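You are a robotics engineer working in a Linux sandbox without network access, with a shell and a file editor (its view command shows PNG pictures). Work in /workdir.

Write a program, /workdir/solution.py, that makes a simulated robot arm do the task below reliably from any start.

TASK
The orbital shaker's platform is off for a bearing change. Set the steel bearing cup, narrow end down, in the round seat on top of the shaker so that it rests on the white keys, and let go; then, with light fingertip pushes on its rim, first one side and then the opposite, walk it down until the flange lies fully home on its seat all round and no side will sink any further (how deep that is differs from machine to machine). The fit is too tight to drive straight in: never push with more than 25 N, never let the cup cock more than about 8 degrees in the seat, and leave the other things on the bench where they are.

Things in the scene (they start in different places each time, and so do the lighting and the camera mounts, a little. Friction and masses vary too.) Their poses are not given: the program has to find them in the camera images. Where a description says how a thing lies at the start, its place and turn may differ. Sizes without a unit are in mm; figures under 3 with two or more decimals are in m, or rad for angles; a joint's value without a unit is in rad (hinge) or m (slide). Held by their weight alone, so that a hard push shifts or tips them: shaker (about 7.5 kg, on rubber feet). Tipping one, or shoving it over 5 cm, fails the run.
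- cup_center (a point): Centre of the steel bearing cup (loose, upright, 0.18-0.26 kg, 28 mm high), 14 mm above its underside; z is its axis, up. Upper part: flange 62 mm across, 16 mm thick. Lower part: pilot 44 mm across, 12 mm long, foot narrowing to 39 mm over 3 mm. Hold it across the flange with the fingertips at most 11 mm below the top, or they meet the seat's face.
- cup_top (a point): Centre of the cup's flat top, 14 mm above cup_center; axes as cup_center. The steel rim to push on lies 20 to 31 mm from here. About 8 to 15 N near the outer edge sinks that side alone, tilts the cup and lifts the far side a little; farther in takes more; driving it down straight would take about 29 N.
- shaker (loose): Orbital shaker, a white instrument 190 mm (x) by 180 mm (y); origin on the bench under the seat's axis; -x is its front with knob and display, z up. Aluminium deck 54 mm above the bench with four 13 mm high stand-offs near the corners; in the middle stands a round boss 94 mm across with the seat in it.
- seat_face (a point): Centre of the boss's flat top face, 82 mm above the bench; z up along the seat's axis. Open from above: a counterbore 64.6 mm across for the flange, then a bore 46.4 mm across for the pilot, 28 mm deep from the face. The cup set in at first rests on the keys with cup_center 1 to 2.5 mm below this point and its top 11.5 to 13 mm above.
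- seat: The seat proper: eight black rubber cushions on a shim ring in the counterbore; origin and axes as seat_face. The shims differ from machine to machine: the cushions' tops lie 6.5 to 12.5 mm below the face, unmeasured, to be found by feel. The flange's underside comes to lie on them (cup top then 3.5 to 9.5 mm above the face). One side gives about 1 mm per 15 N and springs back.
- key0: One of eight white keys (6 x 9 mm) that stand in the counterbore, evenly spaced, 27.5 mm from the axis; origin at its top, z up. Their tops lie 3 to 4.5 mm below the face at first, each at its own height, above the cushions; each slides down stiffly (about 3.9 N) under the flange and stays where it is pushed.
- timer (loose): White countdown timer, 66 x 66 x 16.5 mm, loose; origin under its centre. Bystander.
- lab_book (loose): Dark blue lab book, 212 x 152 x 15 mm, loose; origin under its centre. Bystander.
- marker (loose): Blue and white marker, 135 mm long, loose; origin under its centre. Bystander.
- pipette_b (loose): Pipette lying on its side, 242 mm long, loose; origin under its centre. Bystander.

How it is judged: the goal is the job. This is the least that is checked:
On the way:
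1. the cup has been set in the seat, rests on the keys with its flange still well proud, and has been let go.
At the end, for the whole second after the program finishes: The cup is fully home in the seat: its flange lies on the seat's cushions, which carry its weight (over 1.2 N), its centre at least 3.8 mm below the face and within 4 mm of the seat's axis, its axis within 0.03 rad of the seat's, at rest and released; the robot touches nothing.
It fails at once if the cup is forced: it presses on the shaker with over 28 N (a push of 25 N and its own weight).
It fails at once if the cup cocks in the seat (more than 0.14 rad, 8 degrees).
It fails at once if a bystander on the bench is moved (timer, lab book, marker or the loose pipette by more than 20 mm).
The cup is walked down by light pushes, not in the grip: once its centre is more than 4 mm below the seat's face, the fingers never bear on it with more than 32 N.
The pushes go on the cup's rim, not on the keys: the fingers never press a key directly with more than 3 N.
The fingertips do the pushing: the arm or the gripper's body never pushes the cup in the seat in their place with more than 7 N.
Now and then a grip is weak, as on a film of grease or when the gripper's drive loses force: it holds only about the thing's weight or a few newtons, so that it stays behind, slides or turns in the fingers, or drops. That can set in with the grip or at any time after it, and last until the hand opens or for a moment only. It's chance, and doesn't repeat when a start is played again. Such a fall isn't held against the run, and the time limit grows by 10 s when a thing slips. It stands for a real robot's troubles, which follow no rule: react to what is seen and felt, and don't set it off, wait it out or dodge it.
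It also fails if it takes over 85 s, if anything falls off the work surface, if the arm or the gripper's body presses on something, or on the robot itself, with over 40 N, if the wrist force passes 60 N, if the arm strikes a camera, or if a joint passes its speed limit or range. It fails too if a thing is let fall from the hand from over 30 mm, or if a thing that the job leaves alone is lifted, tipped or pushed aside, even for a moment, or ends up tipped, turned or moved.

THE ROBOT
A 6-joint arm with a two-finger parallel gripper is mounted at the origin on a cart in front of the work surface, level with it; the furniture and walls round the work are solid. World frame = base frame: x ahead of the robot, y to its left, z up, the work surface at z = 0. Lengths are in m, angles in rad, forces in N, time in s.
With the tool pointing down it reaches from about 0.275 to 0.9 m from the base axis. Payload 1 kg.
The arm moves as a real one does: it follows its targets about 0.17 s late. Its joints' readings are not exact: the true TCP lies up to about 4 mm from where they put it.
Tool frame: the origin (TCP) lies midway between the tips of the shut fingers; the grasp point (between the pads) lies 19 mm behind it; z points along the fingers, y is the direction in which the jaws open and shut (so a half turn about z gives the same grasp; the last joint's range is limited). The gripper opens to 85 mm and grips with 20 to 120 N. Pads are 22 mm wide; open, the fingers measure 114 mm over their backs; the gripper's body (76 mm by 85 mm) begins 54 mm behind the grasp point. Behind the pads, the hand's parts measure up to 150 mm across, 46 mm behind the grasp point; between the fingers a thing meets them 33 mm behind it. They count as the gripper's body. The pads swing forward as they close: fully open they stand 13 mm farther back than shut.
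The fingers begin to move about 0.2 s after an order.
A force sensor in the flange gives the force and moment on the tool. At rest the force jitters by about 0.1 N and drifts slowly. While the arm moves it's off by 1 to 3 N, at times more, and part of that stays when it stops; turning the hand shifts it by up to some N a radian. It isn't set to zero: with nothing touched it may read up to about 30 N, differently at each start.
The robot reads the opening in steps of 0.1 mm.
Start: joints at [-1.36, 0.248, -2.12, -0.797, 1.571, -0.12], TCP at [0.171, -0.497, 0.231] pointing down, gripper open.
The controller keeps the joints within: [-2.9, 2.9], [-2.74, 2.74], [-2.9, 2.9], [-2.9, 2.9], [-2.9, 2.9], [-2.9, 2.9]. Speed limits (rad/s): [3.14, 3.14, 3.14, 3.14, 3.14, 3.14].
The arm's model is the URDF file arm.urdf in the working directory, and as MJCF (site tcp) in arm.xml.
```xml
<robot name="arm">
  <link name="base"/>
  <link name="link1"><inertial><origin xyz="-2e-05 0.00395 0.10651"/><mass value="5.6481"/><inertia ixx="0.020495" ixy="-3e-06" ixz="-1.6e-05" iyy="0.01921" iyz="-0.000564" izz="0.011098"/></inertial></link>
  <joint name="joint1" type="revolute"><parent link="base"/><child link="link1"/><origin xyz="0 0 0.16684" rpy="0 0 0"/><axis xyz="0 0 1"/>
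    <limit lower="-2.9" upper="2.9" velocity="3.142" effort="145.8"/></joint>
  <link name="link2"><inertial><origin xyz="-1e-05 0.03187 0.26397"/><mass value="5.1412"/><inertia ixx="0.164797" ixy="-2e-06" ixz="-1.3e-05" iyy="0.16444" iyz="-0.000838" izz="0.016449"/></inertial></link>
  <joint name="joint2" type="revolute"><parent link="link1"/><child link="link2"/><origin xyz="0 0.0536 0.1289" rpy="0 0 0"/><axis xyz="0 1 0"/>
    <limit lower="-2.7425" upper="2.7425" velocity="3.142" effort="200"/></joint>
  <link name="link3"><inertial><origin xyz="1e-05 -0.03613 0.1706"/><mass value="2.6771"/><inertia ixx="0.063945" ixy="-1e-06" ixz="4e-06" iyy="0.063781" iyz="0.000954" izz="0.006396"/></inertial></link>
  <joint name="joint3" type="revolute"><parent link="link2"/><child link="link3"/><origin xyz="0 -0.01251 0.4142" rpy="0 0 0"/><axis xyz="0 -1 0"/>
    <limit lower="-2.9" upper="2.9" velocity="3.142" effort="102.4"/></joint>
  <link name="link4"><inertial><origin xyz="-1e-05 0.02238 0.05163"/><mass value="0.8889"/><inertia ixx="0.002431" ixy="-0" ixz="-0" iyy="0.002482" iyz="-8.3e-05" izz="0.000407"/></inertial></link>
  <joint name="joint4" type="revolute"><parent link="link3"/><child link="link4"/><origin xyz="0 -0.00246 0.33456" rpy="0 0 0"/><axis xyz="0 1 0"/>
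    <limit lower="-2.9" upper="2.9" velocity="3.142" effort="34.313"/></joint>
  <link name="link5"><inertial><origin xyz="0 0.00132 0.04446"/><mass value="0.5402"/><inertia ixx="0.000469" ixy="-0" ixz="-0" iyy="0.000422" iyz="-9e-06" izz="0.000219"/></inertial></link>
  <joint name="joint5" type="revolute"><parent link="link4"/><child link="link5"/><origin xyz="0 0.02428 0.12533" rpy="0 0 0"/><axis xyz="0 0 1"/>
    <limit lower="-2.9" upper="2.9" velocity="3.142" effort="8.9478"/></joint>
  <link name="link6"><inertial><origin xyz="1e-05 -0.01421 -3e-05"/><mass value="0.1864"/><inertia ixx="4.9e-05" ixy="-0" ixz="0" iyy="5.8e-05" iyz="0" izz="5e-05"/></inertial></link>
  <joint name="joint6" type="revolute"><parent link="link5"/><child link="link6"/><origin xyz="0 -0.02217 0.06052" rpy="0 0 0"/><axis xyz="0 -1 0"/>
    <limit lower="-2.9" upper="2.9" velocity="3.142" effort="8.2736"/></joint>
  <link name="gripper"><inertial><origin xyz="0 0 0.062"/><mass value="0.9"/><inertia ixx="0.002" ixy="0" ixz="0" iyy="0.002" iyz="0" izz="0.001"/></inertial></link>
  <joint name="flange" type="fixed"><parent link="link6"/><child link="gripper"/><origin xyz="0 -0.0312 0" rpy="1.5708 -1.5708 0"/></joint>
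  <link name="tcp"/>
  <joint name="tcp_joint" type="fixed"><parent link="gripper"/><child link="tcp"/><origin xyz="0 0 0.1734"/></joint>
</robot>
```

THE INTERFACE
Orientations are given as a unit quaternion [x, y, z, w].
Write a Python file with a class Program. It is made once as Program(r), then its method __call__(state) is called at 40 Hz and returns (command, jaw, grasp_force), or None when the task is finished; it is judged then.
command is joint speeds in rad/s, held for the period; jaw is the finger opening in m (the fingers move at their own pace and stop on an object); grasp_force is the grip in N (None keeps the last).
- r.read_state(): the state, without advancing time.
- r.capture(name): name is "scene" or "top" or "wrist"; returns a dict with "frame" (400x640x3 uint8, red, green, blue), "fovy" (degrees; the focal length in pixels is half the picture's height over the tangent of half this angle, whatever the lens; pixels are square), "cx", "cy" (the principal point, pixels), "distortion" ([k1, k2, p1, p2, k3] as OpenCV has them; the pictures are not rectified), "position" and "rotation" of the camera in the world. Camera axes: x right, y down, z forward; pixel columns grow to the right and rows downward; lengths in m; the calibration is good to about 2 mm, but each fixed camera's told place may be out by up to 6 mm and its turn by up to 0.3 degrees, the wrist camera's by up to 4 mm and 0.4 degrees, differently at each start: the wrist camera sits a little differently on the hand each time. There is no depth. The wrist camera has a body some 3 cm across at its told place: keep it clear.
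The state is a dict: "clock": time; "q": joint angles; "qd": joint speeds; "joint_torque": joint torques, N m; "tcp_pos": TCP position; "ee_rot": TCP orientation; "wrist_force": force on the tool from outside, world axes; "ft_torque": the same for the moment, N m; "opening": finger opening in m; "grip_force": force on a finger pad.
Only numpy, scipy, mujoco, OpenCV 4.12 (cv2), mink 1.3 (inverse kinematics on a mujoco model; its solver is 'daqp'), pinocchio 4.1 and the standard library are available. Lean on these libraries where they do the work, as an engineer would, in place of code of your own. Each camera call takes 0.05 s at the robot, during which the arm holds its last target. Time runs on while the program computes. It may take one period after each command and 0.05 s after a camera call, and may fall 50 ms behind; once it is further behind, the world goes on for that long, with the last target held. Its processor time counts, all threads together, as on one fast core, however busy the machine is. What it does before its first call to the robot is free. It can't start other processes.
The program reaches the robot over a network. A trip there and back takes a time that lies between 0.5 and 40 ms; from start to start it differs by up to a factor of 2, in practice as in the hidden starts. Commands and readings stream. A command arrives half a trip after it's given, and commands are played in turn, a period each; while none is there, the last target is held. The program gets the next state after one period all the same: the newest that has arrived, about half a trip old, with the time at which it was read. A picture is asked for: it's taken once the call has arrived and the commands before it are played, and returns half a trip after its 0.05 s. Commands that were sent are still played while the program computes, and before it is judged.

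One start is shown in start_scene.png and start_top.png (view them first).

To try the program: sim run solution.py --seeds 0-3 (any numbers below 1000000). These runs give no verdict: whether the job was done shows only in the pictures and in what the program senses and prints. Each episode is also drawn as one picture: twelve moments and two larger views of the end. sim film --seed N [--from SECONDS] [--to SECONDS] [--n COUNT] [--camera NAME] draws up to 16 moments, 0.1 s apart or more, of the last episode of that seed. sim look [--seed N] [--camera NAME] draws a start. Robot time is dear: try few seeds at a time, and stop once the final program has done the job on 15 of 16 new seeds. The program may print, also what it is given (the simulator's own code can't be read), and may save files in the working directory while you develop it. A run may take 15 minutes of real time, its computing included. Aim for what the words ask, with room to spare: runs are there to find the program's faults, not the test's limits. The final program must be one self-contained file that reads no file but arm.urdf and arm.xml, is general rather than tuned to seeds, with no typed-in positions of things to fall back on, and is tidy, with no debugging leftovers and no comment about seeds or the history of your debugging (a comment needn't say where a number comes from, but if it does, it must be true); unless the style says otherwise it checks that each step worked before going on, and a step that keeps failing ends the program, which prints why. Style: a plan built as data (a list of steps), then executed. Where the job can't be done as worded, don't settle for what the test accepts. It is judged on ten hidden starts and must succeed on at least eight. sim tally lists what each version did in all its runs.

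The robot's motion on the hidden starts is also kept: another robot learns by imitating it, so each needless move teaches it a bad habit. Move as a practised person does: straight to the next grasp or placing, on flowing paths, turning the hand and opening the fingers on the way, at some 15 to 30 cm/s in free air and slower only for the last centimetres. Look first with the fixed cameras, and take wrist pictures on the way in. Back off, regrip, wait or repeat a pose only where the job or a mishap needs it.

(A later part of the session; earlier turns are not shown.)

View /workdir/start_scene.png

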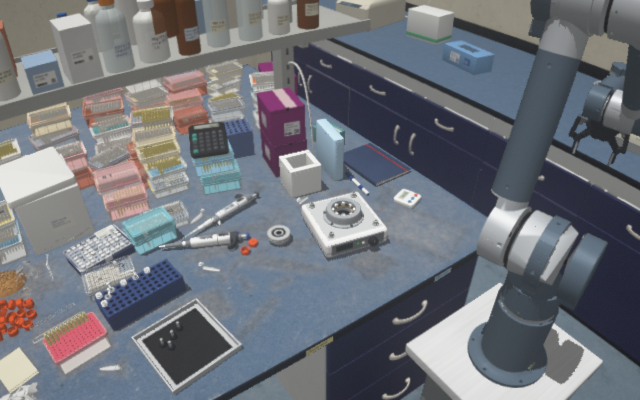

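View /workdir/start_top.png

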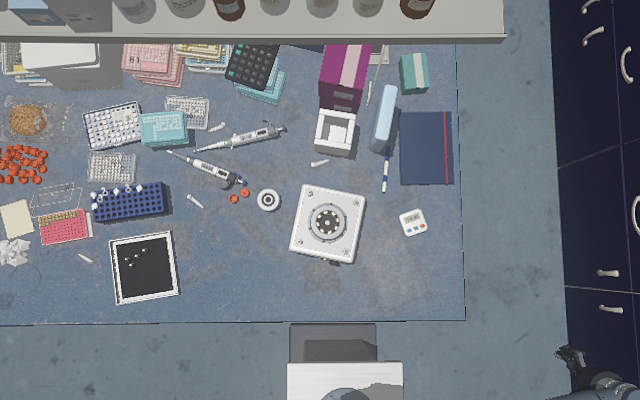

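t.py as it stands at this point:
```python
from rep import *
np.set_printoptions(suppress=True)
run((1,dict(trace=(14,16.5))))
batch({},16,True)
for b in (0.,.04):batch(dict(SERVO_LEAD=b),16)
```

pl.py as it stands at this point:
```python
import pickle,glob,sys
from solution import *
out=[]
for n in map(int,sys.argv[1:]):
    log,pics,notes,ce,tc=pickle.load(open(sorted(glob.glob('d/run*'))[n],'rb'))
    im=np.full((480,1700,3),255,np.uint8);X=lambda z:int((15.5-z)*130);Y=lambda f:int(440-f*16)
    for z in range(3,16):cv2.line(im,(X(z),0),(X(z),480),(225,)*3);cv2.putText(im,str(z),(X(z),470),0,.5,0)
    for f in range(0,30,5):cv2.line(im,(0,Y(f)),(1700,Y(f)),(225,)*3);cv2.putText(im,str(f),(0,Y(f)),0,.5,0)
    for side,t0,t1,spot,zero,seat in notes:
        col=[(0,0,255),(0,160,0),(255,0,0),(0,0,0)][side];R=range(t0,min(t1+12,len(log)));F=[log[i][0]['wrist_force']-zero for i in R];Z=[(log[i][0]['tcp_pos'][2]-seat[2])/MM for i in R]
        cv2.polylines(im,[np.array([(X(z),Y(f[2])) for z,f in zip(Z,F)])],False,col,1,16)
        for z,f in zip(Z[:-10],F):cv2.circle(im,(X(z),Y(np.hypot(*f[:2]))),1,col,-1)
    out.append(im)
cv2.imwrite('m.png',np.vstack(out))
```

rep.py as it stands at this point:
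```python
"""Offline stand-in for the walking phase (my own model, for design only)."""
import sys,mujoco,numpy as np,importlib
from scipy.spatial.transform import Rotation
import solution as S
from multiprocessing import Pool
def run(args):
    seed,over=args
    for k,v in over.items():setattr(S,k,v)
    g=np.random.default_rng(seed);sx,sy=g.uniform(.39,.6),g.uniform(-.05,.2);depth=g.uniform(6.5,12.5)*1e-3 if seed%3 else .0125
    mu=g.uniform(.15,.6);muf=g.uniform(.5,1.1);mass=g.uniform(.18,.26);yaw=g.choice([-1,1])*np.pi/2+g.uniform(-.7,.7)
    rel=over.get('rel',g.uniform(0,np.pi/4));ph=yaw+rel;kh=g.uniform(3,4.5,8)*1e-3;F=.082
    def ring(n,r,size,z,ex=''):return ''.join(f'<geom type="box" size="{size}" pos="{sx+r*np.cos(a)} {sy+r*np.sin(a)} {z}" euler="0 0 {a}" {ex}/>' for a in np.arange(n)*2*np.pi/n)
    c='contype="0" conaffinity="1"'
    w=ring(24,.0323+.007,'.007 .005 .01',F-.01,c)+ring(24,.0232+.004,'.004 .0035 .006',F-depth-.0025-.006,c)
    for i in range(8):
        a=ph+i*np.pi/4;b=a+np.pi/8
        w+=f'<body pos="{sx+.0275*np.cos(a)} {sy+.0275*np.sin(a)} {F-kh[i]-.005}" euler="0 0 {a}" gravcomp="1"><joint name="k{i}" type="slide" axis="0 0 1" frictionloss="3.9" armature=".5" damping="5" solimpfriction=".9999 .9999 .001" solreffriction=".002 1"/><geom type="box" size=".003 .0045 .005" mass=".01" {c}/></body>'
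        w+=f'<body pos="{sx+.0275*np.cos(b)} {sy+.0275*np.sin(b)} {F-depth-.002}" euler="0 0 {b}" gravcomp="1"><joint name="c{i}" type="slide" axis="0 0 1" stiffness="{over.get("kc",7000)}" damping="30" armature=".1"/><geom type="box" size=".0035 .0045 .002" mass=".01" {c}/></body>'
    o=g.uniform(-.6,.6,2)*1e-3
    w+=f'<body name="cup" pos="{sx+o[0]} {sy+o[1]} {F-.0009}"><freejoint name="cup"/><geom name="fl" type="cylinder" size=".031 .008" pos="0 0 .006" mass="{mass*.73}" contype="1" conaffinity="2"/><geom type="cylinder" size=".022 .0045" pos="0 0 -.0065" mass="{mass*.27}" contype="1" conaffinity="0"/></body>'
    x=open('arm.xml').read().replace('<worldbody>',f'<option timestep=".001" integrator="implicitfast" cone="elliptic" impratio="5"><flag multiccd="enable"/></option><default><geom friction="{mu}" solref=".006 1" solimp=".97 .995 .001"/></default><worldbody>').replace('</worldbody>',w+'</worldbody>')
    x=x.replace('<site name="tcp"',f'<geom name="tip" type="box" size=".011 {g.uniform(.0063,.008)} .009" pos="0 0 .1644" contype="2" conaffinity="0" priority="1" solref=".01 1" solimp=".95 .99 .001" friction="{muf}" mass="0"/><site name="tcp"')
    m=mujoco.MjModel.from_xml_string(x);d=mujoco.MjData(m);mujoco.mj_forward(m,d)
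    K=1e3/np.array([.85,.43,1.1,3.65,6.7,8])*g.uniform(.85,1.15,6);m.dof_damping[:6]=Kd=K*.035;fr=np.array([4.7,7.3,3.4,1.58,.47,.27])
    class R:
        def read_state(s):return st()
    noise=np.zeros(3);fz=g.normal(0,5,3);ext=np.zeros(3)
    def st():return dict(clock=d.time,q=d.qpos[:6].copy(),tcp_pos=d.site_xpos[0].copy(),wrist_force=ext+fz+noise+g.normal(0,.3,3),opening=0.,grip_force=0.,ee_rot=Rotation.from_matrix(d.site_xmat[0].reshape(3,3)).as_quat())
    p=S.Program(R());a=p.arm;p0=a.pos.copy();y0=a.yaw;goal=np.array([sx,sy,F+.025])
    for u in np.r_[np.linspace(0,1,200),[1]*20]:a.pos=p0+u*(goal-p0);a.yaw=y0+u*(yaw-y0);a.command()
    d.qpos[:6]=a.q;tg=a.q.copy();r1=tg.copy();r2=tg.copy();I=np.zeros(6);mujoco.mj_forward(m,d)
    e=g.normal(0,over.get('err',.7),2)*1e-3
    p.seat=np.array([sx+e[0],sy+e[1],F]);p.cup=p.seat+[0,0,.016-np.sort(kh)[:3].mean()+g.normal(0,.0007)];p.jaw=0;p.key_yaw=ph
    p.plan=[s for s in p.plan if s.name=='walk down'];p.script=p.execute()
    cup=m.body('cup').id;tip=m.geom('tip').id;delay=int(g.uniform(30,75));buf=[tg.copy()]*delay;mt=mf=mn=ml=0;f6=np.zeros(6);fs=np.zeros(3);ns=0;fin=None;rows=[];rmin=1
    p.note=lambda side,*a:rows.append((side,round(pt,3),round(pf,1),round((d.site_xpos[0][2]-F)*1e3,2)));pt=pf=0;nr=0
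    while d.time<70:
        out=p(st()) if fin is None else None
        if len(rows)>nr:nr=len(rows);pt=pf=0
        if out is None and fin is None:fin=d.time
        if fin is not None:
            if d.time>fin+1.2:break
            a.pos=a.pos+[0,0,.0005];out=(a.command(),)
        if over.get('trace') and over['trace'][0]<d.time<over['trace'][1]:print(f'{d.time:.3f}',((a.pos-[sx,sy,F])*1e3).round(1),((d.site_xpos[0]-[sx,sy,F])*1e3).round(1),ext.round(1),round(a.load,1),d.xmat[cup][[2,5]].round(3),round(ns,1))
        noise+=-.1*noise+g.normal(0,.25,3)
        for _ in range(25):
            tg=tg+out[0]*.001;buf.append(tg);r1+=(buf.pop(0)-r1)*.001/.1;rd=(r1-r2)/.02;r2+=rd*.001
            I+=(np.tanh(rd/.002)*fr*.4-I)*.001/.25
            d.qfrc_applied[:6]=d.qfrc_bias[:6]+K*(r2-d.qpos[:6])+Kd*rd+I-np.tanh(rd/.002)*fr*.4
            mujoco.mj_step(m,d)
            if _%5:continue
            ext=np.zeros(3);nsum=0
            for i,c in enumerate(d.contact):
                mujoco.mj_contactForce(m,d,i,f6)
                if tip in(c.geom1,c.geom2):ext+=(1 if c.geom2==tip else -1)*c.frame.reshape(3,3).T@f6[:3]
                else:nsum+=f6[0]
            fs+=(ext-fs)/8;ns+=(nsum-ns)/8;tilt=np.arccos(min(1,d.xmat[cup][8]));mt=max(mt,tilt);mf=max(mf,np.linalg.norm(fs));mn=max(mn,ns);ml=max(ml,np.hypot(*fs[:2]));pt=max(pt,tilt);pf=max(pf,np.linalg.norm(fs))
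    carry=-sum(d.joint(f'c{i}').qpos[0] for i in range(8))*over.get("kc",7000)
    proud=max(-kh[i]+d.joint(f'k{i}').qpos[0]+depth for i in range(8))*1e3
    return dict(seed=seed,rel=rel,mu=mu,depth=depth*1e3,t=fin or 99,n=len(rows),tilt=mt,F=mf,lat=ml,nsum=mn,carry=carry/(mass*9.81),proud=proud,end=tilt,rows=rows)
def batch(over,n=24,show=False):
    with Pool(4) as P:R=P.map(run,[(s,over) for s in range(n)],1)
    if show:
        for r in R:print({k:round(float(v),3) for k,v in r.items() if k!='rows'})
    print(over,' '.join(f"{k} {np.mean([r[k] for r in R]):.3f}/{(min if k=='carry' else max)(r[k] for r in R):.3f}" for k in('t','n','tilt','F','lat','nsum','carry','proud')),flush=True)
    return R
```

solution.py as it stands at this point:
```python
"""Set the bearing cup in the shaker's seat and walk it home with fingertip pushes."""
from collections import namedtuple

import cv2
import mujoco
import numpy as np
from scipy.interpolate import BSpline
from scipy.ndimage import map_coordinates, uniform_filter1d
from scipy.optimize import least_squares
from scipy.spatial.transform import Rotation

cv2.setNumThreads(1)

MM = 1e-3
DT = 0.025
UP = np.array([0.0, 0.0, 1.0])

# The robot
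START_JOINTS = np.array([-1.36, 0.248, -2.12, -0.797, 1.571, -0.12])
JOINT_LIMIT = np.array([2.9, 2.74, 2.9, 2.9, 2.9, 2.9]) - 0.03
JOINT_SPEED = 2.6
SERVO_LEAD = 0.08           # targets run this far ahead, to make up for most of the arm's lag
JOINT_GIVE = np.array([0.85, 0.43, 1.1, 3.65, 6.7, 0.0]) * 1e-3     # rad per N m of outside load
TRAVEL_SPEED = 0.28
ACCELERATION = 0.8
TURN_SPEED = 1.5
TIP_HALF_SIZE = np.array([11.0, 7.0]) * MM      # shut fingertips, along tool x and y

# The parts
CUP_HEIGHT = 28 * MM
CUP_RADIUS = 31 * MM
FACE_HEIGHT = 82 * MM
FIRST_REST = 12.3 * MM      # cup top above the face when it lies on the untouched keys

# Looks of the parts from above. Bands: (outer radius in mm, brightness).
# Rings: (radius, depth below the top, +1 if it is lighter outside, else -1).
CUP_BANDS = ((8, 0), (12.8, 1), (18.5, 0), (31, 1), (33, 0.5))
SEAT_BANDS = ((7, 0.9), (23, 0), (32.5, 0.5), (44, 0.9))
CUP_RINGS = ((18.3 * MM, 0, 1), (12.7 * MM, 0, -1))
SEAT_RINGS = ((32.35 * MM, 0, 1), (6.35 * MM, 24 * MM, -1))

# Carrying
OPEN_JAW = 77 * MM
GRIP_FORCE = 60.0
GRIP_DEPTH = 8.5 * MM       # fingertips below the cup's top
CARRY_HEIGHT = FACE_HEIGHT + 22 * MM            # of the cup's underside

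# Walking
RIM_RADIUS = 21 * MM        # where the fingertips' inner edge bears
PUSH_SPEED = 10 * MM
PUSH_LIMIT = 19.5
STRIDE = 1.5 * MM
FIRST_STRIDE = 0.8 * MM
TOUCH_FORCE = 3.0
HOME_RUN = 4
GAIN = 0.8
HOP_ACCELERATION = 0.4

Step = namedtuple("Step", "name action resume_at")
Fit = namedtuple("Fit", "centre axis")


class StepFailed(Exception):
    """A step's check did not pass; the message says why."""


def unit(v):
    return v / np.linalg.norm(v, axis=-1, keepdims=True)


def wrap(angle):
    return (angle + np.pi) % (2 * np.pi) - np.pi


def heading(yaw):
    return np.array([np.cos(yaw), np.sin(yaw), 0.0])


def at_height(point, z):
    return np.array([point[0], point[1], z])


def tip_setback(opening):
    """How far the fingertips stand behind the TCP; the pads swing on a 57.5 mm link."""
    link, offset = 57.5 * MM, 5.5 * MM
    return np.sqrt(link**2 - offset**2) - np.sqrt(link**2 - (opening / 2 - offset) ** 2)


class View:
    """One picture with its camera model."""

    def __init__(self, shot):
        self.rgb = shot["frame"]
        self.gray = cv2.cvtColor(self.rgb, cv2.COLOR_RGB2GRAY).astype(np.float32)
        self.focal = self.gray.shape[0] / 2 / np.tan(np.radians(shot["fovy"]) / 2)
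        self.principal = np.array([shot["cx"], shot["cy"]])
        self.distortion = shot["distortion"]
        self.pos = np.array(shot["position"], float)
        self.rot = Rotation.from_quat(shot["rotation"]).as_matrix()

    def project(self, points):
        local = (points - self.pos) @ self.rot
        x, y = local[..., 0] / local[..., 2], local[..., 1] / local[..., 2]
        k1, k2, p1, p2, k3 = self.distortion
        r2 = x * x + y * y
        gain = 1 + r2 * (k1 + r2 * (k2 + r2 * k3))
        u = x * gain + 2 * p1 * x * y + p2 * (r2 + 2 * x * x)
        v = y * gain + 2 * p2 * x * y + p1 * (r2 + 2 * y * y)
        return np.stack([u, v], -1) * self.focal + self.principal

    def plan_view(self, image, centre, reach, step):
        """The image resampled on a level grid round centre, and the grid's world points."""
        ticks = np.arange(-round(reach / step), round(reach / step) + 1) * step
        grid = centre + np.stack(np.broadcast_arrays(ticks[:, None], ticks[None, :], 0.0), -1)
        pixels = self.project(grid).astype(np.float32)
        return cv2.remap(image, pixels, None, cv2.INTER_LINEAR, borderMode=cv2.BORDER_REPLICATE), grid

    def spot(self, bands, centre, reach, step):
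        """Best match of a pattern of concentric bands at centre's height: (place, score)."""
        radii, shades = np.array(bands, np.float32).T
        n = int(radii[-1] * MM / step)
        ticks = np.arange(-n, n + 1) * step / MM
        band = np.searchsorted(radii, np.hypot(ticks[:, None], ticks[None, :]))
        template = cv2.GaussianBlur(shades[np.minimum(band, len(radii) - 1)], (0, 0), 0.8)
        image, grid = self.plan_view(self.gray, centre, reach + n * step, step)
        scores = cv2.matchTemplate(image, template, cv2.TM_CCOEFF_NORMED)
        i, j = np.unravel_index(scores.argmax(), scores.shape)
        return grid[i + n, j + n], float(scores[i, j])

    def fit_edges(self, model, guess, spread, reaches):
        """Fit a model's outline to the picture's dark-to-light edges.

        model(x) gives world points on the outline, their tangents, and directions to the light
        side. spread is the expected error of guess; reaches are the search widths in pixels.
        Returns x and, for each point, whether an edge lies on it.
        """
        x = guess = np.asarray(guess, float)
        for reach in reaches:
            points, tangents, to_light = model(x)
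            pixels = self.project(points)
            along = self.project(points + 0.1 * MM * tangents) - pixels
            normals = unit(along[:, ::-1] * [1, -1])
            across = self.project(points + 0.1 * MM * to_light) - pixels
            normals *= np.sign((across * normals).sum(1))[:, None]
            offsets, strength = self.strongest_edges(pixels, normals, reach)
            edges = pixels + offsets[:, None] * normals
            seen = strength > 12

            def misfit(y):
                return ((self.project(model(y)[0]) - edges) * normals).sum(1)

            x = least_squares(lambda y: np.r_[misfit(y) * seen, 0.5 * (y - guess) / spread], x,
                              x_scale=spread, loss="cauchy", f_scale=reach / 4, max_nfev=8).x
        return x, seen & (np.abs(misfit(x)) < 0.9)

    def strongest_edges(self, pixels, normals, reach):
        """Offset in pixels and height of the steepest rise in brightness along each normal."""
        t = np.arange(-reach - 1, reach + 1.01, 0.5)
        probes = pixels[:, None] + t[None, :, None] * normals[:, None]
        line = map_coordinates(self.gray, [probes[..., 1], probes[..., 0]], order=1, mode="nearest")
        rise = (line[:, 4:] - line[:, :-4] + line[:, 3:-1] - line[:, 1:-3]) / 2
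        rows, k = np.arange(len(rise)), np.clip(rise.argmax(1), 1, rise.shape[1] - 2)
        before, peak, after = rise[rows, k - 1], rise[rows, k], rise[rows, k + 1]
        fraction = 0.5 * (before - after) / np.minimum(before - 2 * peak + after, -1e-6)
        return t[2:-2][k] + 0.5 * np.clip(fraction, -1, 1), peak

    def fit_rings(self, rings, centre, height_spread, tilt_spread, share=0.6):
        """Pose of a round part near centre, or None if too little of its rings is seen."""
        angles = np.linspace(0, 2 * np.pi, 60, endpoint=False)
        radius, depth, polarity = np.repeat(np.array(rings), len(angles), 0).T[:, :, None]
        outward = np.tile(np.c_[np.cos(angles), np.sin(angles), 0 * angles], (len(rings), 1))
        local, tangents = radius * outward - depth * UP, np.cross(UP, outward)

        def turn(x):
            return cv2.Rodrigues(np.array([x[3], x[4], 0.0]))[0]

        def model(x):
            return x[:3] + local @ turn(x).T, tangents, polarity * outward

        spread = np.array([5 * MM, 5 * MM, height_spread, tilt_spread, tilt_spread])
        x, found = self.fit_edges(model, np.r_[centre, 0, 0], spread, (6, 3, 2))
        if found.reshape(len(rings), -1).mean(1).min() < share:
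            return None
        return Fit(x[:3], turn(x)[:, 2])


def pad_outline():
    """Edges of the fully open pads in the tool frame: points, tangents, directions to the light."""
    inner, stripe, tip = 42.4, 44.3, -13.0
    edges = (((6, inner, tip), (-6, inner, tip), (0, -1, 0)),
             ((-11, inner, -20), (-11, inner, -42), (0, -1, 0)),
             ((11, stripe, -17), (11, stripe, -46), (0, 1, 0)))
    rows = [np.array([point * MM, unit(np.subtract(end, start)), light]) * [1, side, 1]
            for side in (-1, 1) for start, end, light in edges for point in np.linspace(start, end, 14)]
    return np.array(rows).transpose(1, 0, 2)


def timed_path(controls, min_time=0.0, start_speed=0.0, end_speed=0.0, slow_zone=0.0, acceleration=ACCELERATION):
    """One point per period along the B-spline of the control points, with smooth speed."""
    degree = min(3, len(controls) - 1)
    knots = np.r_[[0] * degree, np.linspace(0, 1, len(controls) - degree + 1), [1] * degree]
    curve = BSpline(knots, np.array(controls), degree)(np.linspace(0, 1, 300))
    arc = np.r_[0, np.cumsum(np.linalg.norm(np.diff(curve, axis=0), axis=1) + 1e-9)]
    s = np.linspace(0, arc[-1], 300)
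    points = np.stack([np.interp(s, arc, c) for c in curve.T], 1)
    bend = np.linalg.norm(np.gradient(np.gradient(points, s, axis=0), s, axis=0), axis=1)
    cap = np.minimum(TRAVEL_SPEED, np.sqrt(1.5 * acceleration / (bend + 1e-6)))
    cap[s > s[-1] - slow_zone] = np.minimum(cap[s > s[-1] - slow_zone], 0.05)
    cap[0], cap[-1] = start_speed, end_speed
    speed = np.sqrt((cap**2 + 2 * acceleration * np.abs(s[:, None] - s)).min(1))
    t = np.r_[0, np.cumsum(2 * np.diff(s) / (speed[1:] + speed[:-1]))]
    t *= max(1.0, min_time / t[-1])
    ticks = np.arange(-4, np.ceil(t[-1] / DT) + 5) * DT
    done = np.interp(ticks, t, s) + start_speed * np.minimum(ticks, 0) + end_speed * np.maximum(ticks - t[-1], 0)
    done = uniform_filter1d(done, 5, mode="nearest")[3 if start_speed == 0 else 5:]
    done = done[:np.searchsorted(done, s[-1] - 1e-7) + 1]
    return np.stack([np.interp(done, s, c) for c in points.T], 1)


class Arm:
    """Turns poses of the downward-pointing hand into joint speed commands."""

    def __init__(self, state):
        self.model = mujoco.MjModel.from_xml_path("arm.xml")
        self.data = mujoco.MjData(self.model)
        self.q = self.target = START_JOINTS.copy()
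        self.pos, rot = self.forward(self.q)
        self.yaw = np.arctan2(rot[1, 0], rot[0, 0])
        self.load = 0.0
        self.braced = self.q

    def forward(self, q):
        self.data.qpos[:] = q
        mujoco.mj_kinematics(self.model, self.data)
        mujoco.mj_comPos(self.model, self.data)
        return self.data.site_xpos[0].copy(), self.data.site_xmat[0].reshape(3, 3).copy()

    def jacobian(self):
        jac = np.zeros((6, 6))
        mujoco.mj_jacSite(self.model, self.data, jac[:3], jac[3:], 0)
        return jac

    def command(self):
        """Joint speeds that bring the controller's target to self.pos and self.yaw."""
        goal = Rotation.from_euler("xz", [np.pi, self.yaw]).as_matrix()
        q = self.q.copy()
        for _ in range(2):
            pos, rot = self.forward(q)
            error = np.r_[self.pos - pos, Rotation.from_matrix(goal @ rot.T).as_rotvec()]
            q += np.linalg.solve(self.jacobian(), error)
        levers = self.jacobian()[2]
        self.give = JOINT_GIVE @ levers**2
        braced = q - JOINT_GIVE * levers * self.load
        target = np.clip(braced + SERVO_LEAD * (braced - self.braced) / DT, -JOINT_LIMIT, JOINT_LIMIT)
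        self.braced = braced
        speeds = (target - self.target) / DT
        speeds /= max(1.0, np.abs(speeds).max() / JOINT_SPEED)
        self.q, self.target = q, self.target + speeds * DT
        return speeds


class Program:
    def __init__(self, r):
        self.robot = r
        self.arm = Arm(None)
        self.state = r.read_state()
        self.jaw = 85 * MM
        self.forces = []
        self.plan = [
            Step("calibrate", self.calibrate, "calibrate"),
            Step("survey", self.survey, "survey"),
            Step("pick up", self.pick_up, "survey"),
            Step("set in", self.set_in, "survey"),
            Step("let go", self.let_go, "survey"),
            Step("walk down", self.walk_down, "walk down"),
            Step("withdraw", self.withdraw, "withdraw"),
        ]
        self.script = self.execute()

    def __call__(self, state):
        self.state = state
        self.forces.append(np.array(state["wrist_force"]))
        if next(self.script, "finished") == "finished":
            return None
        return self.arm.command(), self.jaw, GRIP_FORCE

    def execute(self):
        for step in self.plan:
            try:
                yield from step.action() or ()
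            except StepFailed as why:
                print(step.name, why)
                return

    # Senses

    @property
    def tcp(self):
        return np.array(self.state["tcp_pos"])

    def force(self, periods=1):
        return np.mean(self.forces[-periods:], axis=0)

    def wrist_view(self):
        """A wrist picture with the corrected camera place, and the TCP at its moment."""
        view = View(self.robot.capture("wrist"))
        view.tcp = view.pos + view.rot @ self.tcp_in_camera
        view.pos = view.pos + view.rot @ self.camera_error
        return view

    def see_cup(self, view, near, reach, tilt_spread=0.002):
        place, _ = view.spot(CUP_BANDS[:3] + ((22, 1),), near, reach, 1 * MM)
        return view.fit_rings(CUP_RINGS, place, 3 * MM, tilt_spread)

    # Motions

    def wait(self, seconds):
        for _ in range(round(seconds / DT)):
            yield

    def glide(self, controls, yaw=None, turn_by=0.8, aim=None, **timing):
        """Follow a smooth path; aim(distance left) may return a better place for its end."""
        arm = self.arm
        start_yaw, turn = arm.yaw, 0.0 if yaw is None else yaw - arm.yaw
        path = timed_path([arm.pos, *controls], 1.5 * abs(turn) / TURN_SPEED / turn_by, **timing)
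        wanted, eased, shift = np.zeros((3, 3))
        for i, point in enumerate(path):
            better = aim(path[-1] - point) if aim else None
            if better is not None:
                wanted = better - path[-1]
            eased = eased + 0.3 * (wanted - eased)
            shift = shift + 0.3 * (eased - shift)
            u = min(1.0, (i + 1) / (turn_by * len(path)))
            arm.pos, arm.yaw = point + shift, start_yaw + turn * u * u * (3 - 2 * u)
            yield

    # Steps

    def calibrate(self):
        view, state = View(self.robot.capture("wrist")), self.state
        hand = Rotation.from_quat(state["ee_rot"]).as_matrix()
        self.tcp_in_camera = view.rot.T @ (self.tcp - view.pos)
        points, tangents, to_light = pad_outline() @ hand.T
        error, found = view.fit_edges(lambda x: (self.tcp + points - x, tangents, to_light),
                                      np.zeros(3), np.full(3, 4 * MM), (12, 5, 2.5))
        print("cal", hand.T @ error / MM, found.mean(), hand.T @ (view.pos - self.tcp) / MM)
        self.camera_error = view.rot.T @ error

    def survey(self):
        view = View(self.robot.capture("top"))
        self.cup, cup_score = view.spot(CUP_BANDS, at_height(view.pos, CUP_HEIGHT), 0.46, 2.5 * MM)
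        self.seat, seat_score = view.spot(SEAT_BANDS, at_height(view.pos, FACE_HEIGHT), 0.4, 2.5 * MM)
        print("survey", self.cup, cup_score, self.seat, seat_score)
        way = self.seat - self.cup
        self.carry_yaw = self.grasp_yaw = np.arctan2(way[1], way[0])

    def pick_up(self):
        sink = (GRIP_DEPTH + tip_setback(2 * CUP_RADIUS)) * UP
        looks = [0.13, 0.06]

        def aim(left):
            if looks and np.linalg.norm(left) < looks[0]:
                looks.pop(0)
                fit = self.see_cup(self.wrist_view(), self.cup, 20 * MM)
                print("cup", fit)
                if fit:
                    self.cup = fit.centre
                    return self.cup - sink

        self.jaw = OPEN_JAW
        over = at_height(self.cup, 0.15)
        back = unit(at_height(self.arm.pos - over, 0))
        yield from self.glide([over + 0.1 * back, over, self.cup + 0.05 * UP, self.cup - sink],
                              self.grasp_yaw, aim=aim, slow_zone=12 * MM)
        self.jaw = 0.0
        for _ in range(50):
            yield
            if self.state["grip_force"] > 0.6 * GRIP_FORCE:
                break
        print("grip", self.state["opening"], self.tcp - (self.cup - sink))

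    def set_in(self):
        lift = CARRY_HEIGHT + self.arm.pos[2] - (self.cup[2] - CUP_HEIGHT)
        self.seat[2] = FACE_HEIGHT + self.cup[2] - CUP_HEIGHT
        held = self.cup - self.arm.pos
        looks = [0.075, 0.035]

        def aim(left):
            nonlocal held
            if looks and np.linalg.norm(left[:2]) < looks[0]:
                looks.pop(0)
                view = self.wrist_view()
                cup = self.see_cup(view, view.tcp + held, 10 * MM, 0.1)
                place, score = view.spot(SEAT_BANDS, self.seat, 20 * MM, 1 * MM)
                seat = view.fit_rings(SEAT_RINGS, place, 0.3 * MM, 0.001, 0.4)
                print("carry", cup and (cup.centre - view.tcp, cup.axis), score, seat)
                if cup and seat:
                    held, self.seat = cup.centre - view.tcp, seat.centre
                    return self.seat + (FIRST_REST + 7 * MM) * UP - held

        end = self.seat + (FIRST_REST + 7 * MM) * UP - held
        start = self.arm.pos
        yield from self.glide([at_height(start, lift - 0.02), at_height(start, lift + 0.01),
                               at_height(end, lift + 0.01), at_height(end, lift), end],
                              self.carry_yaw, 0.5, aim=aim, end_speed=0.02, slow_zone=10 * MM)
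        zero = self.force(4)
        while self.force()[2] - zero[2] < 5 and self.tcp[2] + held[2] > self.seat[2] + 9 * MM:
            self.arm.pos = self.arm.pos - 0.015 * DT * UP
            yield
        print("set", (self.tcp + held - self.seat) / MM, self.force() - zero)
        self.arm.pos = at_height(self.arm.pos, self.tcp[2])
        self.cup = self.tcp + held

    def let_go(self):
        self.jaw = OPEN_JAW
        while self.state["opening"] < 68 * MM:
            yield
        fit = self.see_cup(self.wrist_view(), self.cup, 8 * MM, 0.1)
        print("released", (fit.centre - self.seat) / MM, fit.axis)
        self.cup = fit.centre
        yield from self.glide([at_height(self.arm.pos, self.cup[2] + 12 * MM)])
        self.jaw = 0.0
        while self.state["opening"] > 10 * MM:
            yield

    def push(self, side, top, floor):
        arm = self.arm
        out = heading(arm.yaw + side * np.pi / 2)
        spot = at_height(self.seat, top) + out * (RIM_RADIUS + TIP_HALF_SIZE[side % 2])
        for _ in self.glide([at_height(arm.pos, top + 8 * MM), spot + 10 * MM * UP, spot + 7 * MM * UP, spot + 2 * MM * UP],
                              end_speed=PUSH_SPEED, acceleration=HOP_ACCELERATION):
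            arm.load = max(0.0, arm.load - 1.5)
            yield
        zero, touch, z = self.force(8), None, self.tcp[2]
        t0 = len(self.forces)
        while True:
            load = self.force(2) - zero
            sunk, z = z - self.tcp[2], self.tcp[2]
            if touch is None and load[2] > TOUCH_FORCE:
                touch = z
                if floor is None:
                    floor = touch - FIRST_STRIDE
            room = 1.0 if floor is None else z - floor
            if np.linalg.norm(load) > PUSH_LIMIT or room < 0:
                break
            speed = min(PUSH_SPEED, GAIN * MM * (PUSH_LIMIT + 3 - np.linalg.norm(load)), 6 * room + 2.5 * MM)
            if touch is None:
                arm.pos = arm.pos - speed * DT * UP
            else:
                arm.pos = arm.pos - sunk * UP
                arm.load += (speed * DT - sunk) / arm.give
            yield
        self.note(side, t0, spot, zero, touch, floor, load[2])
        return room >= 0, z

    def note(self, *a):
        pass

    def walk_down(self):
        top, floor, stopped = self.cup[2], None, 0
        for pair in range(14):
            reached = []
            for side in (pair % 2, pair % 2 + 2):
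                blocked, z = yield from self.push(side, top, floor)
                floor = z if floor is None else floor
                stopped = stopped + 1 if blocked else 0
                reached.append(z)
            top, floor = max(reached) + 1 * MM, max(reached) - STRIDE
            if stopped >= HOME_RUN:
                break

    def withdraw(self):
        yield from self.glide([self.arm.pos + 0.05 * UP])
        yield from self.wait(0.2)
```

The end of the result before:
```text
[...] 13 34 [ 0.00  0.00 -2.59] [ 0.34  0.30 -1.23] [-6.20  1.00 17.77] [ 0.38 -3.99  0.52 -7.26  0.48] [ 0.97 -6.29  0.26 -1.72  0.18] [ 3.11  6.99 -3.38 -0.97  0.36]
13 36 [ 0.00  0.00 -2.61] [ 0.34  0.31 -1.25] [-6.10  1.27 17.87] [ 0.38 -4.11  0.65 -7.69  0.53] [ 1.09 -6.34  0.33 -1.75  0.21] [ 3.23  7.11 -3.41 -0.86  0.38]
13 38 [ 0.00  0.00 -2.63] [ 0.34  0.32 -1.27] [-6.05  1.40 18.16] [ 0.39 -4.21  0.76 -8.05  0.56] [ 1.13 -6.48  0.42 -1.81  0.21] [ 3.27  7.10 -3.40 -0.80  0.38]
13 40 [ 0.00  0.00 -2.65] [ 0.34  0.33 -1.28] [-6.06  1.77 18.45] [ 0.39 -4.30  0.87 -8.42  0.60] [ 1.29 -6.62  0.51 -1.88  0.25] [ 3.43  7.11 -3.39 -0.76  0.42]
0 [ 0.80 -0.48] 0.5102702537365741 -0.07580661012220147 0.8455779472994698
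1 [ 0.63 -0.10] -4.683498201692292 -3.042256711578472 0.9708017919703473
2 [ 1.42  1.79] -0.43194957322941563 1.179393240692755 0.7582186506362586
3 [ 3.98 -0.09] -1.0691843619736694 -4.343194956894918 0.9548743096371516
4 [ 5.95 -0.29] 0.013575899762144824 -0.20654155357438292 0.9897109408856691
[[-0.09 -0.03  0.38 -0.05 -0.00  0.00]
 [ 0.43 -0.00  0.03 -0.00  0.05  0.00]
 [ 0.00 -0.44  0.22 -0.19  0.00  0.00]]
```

```bash
cd /workdir; export OMP_NUM_THREADS=1 OPENBLAS_NUM_THREADS=1; python - <<'E'
s=open('/workdir/solution.py').read()
a=s.index("    def push(");b=s.index("    def note(")
s=s[:a]+'''    def push(self, side, radius, top, floor):
        arm = self.arm
        out = heading(arm.yaw + side * np.pi / 2)
        spot = at_height(self.seat, top) + out * (radius + TIP_HALF_SIZE[side % 2])
        for _ in self.glide([at_height(arm.pos, top + 8 * MM), spot + 10 * MM * UP, spot + 7 * MM * UP, spot + 2 * MM * UP],
                              end_speed=PUSH_SPEED, acceleration=HOP_ACCELERATION):
            arm.load = max(0.0, arm.load - 1.5)
            yield
        zero, touch, z, aim = self.force(8), None, self.tcp[2], arm.pos[2]
        t0 = len(self.forces)
        while True:
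            load = self.force(2) - zero
            sinking, z = (z - self.tcp[2]) / DT, self.tcp[2]
            if touch is None and load[2] > TOUCH_FORCE:
                touch = z
                if floor is None:
                    floor = touch - FIRST_STRIDE
            room = 1.0 if floor is None else z - floor
            if np.linalg.norm(load) > PUSH_LIMIT or room < 0:
                break
            aim -= DT * min(PUSH_SPEED, GAIN * MM * (PUSH_LIMIT + 3 - np.linalg.norm(load)), 6 * room + 2.5 * MM)
            if touch is not None:
                arm.load += 0.4 * (max(0.0, z - 0.09 * sinking - aim) / arm.give - arm.load)
                arm.pos = arm.pos + YIELD * DT * at_height(load, 0)
            arm.pos = at_height(arm.pos, aim + arm.give * arm.load)
            yield
        self.note(side, t0, spot, zero, touch, floor, load[2])
        return room >= 0, touch or z, z

'''+s[b:]
a=s.index("    def walk_down(");b=s.index("    def withdraw(")
s=s[:a]+'''    def walk_down(self):
        top, floor, firm = self.cup[2], None, 0
        bottoms, stopped = np.full(4, np.inf), np.zeros(4, bool)
        radius = RIM_RADIUS
        for pair in range(14):
            sides = [pair % 2, pair % 2 + 2]
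            for side in sides:
                stopped[side], touch, z = yield from self.push(side, radius, top, floor)
                floor = z if floor is None else floor
                springs = touch - z < SPRING_TRAVEL or bottoms[side] - z < 0.2 * MM
                firm = firm + 1 if stopped[side] and springs else 0
                bottoms[side] = z
                if firm >= HOME_RUN:
                    return
            level = bottoms[sides].max()
            radius, stride = (EDGE_RADIUS, EDGE_STRIDE) if stopped[sides].all() else (RIM_RADIUS, STRIDE)
            top, floor = level + 1 * MM, level - stride

'''+s[b:]
s=s.replace("GAIN = 0.8","GAIN = 0.6\nYIELD = 0.4 * MM\nSPRING_TRAVEL = 1.0 * MM\nEDGE_RADIUS = 21 * MM\nEDGE_STRIDE = 1.2 * MM").replace("[0.85, 0.43, 1.1, 3.65, 6.7, 0.0]","[0.9, 0.58, 1.5, 4.0, 6.0, 0.0]")
open('/workdir/solution.py','w').write(s)
s=open('/workdir/rep.py').read()
s=s.replace("[.85,.43,1.1,3.65,6.7,8]","[.9,.58,1.5,4,6,8]")
open('/workdir/rep.py','w').write(s)
E
cat > t.py <<'E'
from rep import *
batch({},16,True)
batch(dict(YIELD=0),16)
batch(dict(EDGE_RADIUS=.025),16)
batch(dict(rel=0),16)
batch(dict(rel=np.pi/8),16)
E
time python t.py; cat solution.py devtail.py > dev.py; sim run dev.py --seeds 2; python pl.py -1
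```

View /workdir/m.png

```text
{'seed': 0.0, 'rel': 0.573, 'mu': 0.168, 'depth': 12.5, 't': 38.675, 'n': 16.0, 'tilt': 0.076, 'F': 22.819, 'lat': 5.785, 'nsum': 26.336, 'carry': 1.0, 'proud': -0.18, 'end': 0.0}
{'seed': 1.0, 'rel': 0.432, 'mu': 0.577, 'depth': 7.365, 't': 23.2, 'n': 10.0, 'tilt': 0.085, 'F': 25.103, 'lat': 6.79, 'nsum': 27.205, 'carry': 1.0, 'proud': -0.176, 'end': 0.0}
{'seed': 2.0, 'rel': 0.216, 'mu': 0.191, 'depth': 11.385, 't': 30.5, 'n': 14.0, 'tilt': 0.061, 'F': 24.224, 'lat': 6.193, 'nsum': 32.478, 'carry': 1.0, 'proud': -0.223, 'end': 0.0}
{'seed': 3.0, 'rel': 0.125, 'mu': 0.511, 'depth': 12.5, 't': 38.025, 'n': 18.0, 'tilt': 0.06, 'F': 23.405, 'lat': 7.037, 'nsum': 33.273, 'carry': 1.0, 'proud': -0.144, 'end': 0.0}
{'seed': 4.0, 'rel': 0.685, 'mu': 0.186, 'depth': 12.357, 't': 41.125, 'n': 16.0, 'tilt': 0.078, 'F': 22.821, 'lat': 7.297, 'nsum': 26.715, 'carry': 1.0, 'proud': -0.16, 'end': 0.0}
{'seed': 5.0, 'rel': 0.038, 'mu': 0.279, 'depth': 9.592, 't': 30.675, 'n': 12.0, 'tilt': 0.096, 'F': 23.186, 'lat': 6.32, 'nsum': 29.924, 'carry': 1.0, 'proud': -0.21, 'end': 0.0}
{'seed': 6.0, 'rel': 0.259, 'mu': 0.316, 'depth': 12.5, 't': 38.0, 'n': 16.0, 'tilt': 0.077, 'F': 22.486, 'lat': 6.111, 'nsum': 28.991, 'carry': 1.0, 'proud': -0.22, 'end': 0.0}
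{'seed': 7.0, 'rel': 0.626, 'mu': 0.251, 'depth': 11.154, 't': 36.075, 'n': 14.0, 'tilt': 0.058, 'F': 23.783, 'lat': 7.151, 'nsum': 30.302, 'carry': 1.0, 'proud': -0.224, 'end': 0.0}
{'seed': 8.0, 'rel': 0.084, 'mu': 0.505, 'depth': 8.412, 't': 28.35, 'n': 12.0, 'tilt': 0.046, 'F': 24.386, 'lat': 7.426, 'nsum': 29.314, 'carry': 1.0, 'proud': -0.196, 'end': 0.0}
{'seed': 9.0, 'rel': 0.721, 'mu': 0.421, 'depth': 12.5, 't': 38.75, 'n': 16.0, 'tilt': 0.074, 'F': 22.388, 'lat': 9.044, 'nsum': 27.545, 'carry': 1.0, 'proud': -0.12, 'end': 0.0}
{'seed': 10.0, 'rel': 0.334, 'mu': 0.217, 'depth': 11.471, 't': 40.125, 'n': 16.0, 'tilt': 0.07, 'F': 23.895, 'lat': 5.823, 'nsum': 28.505, 'carry': 1.0, 'proud': -0.17, 'end': 0.0}
{'seed': 11.0, 'rel': 0.745, 'mu': 0.163, 'depth': 10.109, 't': 25.725, 'n': 12.0, 'tilt': 0.055, 'F': 23.882, 'lat': 5.666, 'nsum': 27.256, 'carry': 1.0, 'proud': -0.183, 'end': 0.0}
{'seed': 12.0, 'rel': 0.09, 'mu': 0.235, 'depth': 12.5, 't': 35.775, 'n': 17.0, 'tilt': 0.09, 'F': 23.995, 'lat': 4.969, 'nsum': 31.123, 'carry': 1.0, 'proud': -0.26, 'end': 0.0}
{'seed': 13.0, 'rel': 0.715, 'mu': 0.268, 'depth': 11.366, 't': 34.25, 'n': 14.0, 'tilt': 0.049, 'F': 22.054, 'lat': 4.688, 'nsum': 28.222, 'carry': 1.0, 'proud': -0.18, 'end': 0.0}
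{'seed': 14.0, 'rel': 0.367, 'mu': 0.537, 'depth': 10.716, 't': 33.025, 'n': 14.0, 'tilt': 0.071, 'F': 22.611, 'lat': 7.433, 'nsum': 25.517, 'carry': 1.0, 'proud': -0.21, 'end': 0.0}
{'seed': 15.0, 'rel': 0.271, 'mu': 0.305, 'depth': 12.5, 't': 36.825, 'n': 16.0, 'tilt': 0.085, 'F': 23.405, 'lat': 6.068, 'nsum': 27.373, 'carry': 1.0, 'proud': -0.212, 'end': 0.0}
{} t 34.319/41.125 n 14.562/18.000 tilt 0.071/0.096 F 23.403/25.103 lat 6.487/9.044 nsum 28.755/33.273 carry 1.000/1.000 proud -0.192/-0.120
{'YIELD': 0} t 36.088/45.450 n 14.938/21.000 tilt 0.068/0.111 F 23.084/24.640 lat 7.233/10.745 nsum 29.047/32.623 carry 1.000/1.000 proud -0.176/-0.082
{'EDGE_RADIUS': 0.025} t 34.338/41.025 n 14.562/18.000 tilt 0.071/0.096 F 23.196/25.068 lat 6.409/8.839 nsum 29.266/33.273 carry 1.000/1.000 proud -0.194/-0.118
{'rel': 0} t 34.581/43.950 n 14.500/18.000 tilt 0.081/0.144 F 23.698/26.544 lat 6.433/8.246 nsum 28.777/34.603 carry 1.000/1.000 proud -0.206/-0.145
{'rel': 0.39269908169872414} t 34.038/40.050 n 14.500/18.000 tilt 0.075/0.126 F 23.393/25.671 lat 6.730/10.035 nsum 28.708/31.841 carry 1.000/1.000 proud -0.202/-0.127
seed 2: ran (47.43 s)
  peaks (forces smoothed over 0.04 s; joint_speed as a share of its limit): {'wrist_N': 20.78, 'joint_speed': 0.31}
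  printed:
    cal [ 2.9359  0.0054 -1.1417] 0.8571428571428571 [  77.1121  -10.6972 -140.4517]
    survey [ 0.4534 -0.1531  0.028 ] 0.8716983199119568 [0.5284 0.2094 0.082 ] 0.7614519000053406
    cup Fit(centre=array([ 0.4503, -0.1582,  0.0277]), axis=array([-0.0001, -0.    ,  1.    ]))
    cup Fit(centre=array([ 0.4501, -0.1578,  0.028 ]), axis=array([-0.    ,  0.0001,  1.    ]))
    grip 0.059496 [ 0.     -0.0002  0.0009]
    carry (array([0.    , 0.0006, 0.0138]), array([-0.0035, -0.0008,  1.    ])) 0.7144616842269897 Fit(centre=array([0.5269, 0.2055, 0.082 ]), axis=array([-0.0006,  0.0001,  1.    ]))
    carry (array([0.0001, 0.0006, 0.0137]), array([-0.0024,  0.0005,  1.    ])) 0.7757965922355652 Fit(centre=array([0.5269, 0.2054, 0.0821]), axis=array([-0.0003,  0.0006,  1.    ]))
    set [ 0.2518  0.3124 13.3474] [-3.392  -0.7939  5.8326]
    released [ 0.4138  0.3487 13.2524] [-0.0088 -0.0012  1.    ]
    10.6 side 0 touch 14.05 end 13.25 load 10.1 F [1.1 0.7] off [0.6 0.5] None
    13.1 side 2 touch 14.00 end 13.24 load 10.7 F [ 1.9 -1.3] off [ 0.4 -0.8] (array([ 0.3, -0.3, 13. ]), array([-0.016, -0.015]))
    15.2 side 1 touch 13.52 end 11.70 load 12.7 F [-0.3  1.6] off [-0.6  0.4] (array([-0.6,  0.4, 12.2]), array([-0.074,  0.018]))
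    18.0 side 3 touch 13.65 end 11.72 load 13.7 F [4.  0.8] off [ 1.2 -0.1] (array([ 1.6,  0.1, 12.3]), array([ 0.049, -0.017]))
    20.2 side 0 touch 11.99 end 10.19 load 10.1 F [2.1 2.9] off [-0.1  1.1] None
    22.5 side 2 touch 12.67 end 10.06 load 11.2 F [ 1.9 -3.5] off [ 0.2 -1.7] (array([-1.1, -1.1, 10. ]), array([-0.032, -0.024]))
    24.7 side 1 touch 10.44 end 8.60 load 10.6 F [ 1.3 -0. ] off [-0.5  0.3] (array([-1.7, -0.8,  8.2]), array([-0.071,  0.017]))
    27.3 side 3 touch 10.95 end 8.68 load 12.4 F [3.1 0.1] off [ 1.1 -0.3] (array([-0. , -0.4,  8.9]), array([ 0.02 , -0.021]))
    30.3 side 0 touch 8.88 end 7.60 load 19.5 F [0.8 1.1] off [0.3 0.8] None
    33.4 side 2 touch 9.15 end 7.63 load 19.5 F [ 0.7 -0.7] off [ 0.3 -0.9] (array([-1.7, -1.4,  7.6]), array([-0.016, -0.025]))
    36.1 side 1 touch 8.16 end 7.61 load 19.6 F [1.2 0.3] off [-0.1  0.3] (array([-2. , -1. ,  6.6]), array([-0.03 ,  0.016]))
    39.4 side 3 touch 8.39 end 7.85 load 19.6 F [0.6 0.3] off [-0.1  0. ] (array([-1. , -0.5,  7.5]), array([ 0.007, -0.008]))
    42.3 side 0 touch 8.17 end 7.56 load 19.7 F [0.7 1.8] off [0.3 0.5] None
    45.3 side 2 touch 8.10 end 7.54 load 19.5 F [ 1.1 -0.3] off [ 0.3 -0.6] (array([-1.7, -1.3,  7.2]), array([-0.016, -0.015]))
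seed 2 drawn, picture: /workdir/pics/film_7_2.png
1 run

real	3m22.564s
user	12m20.195s
sys	0m0.732s
```

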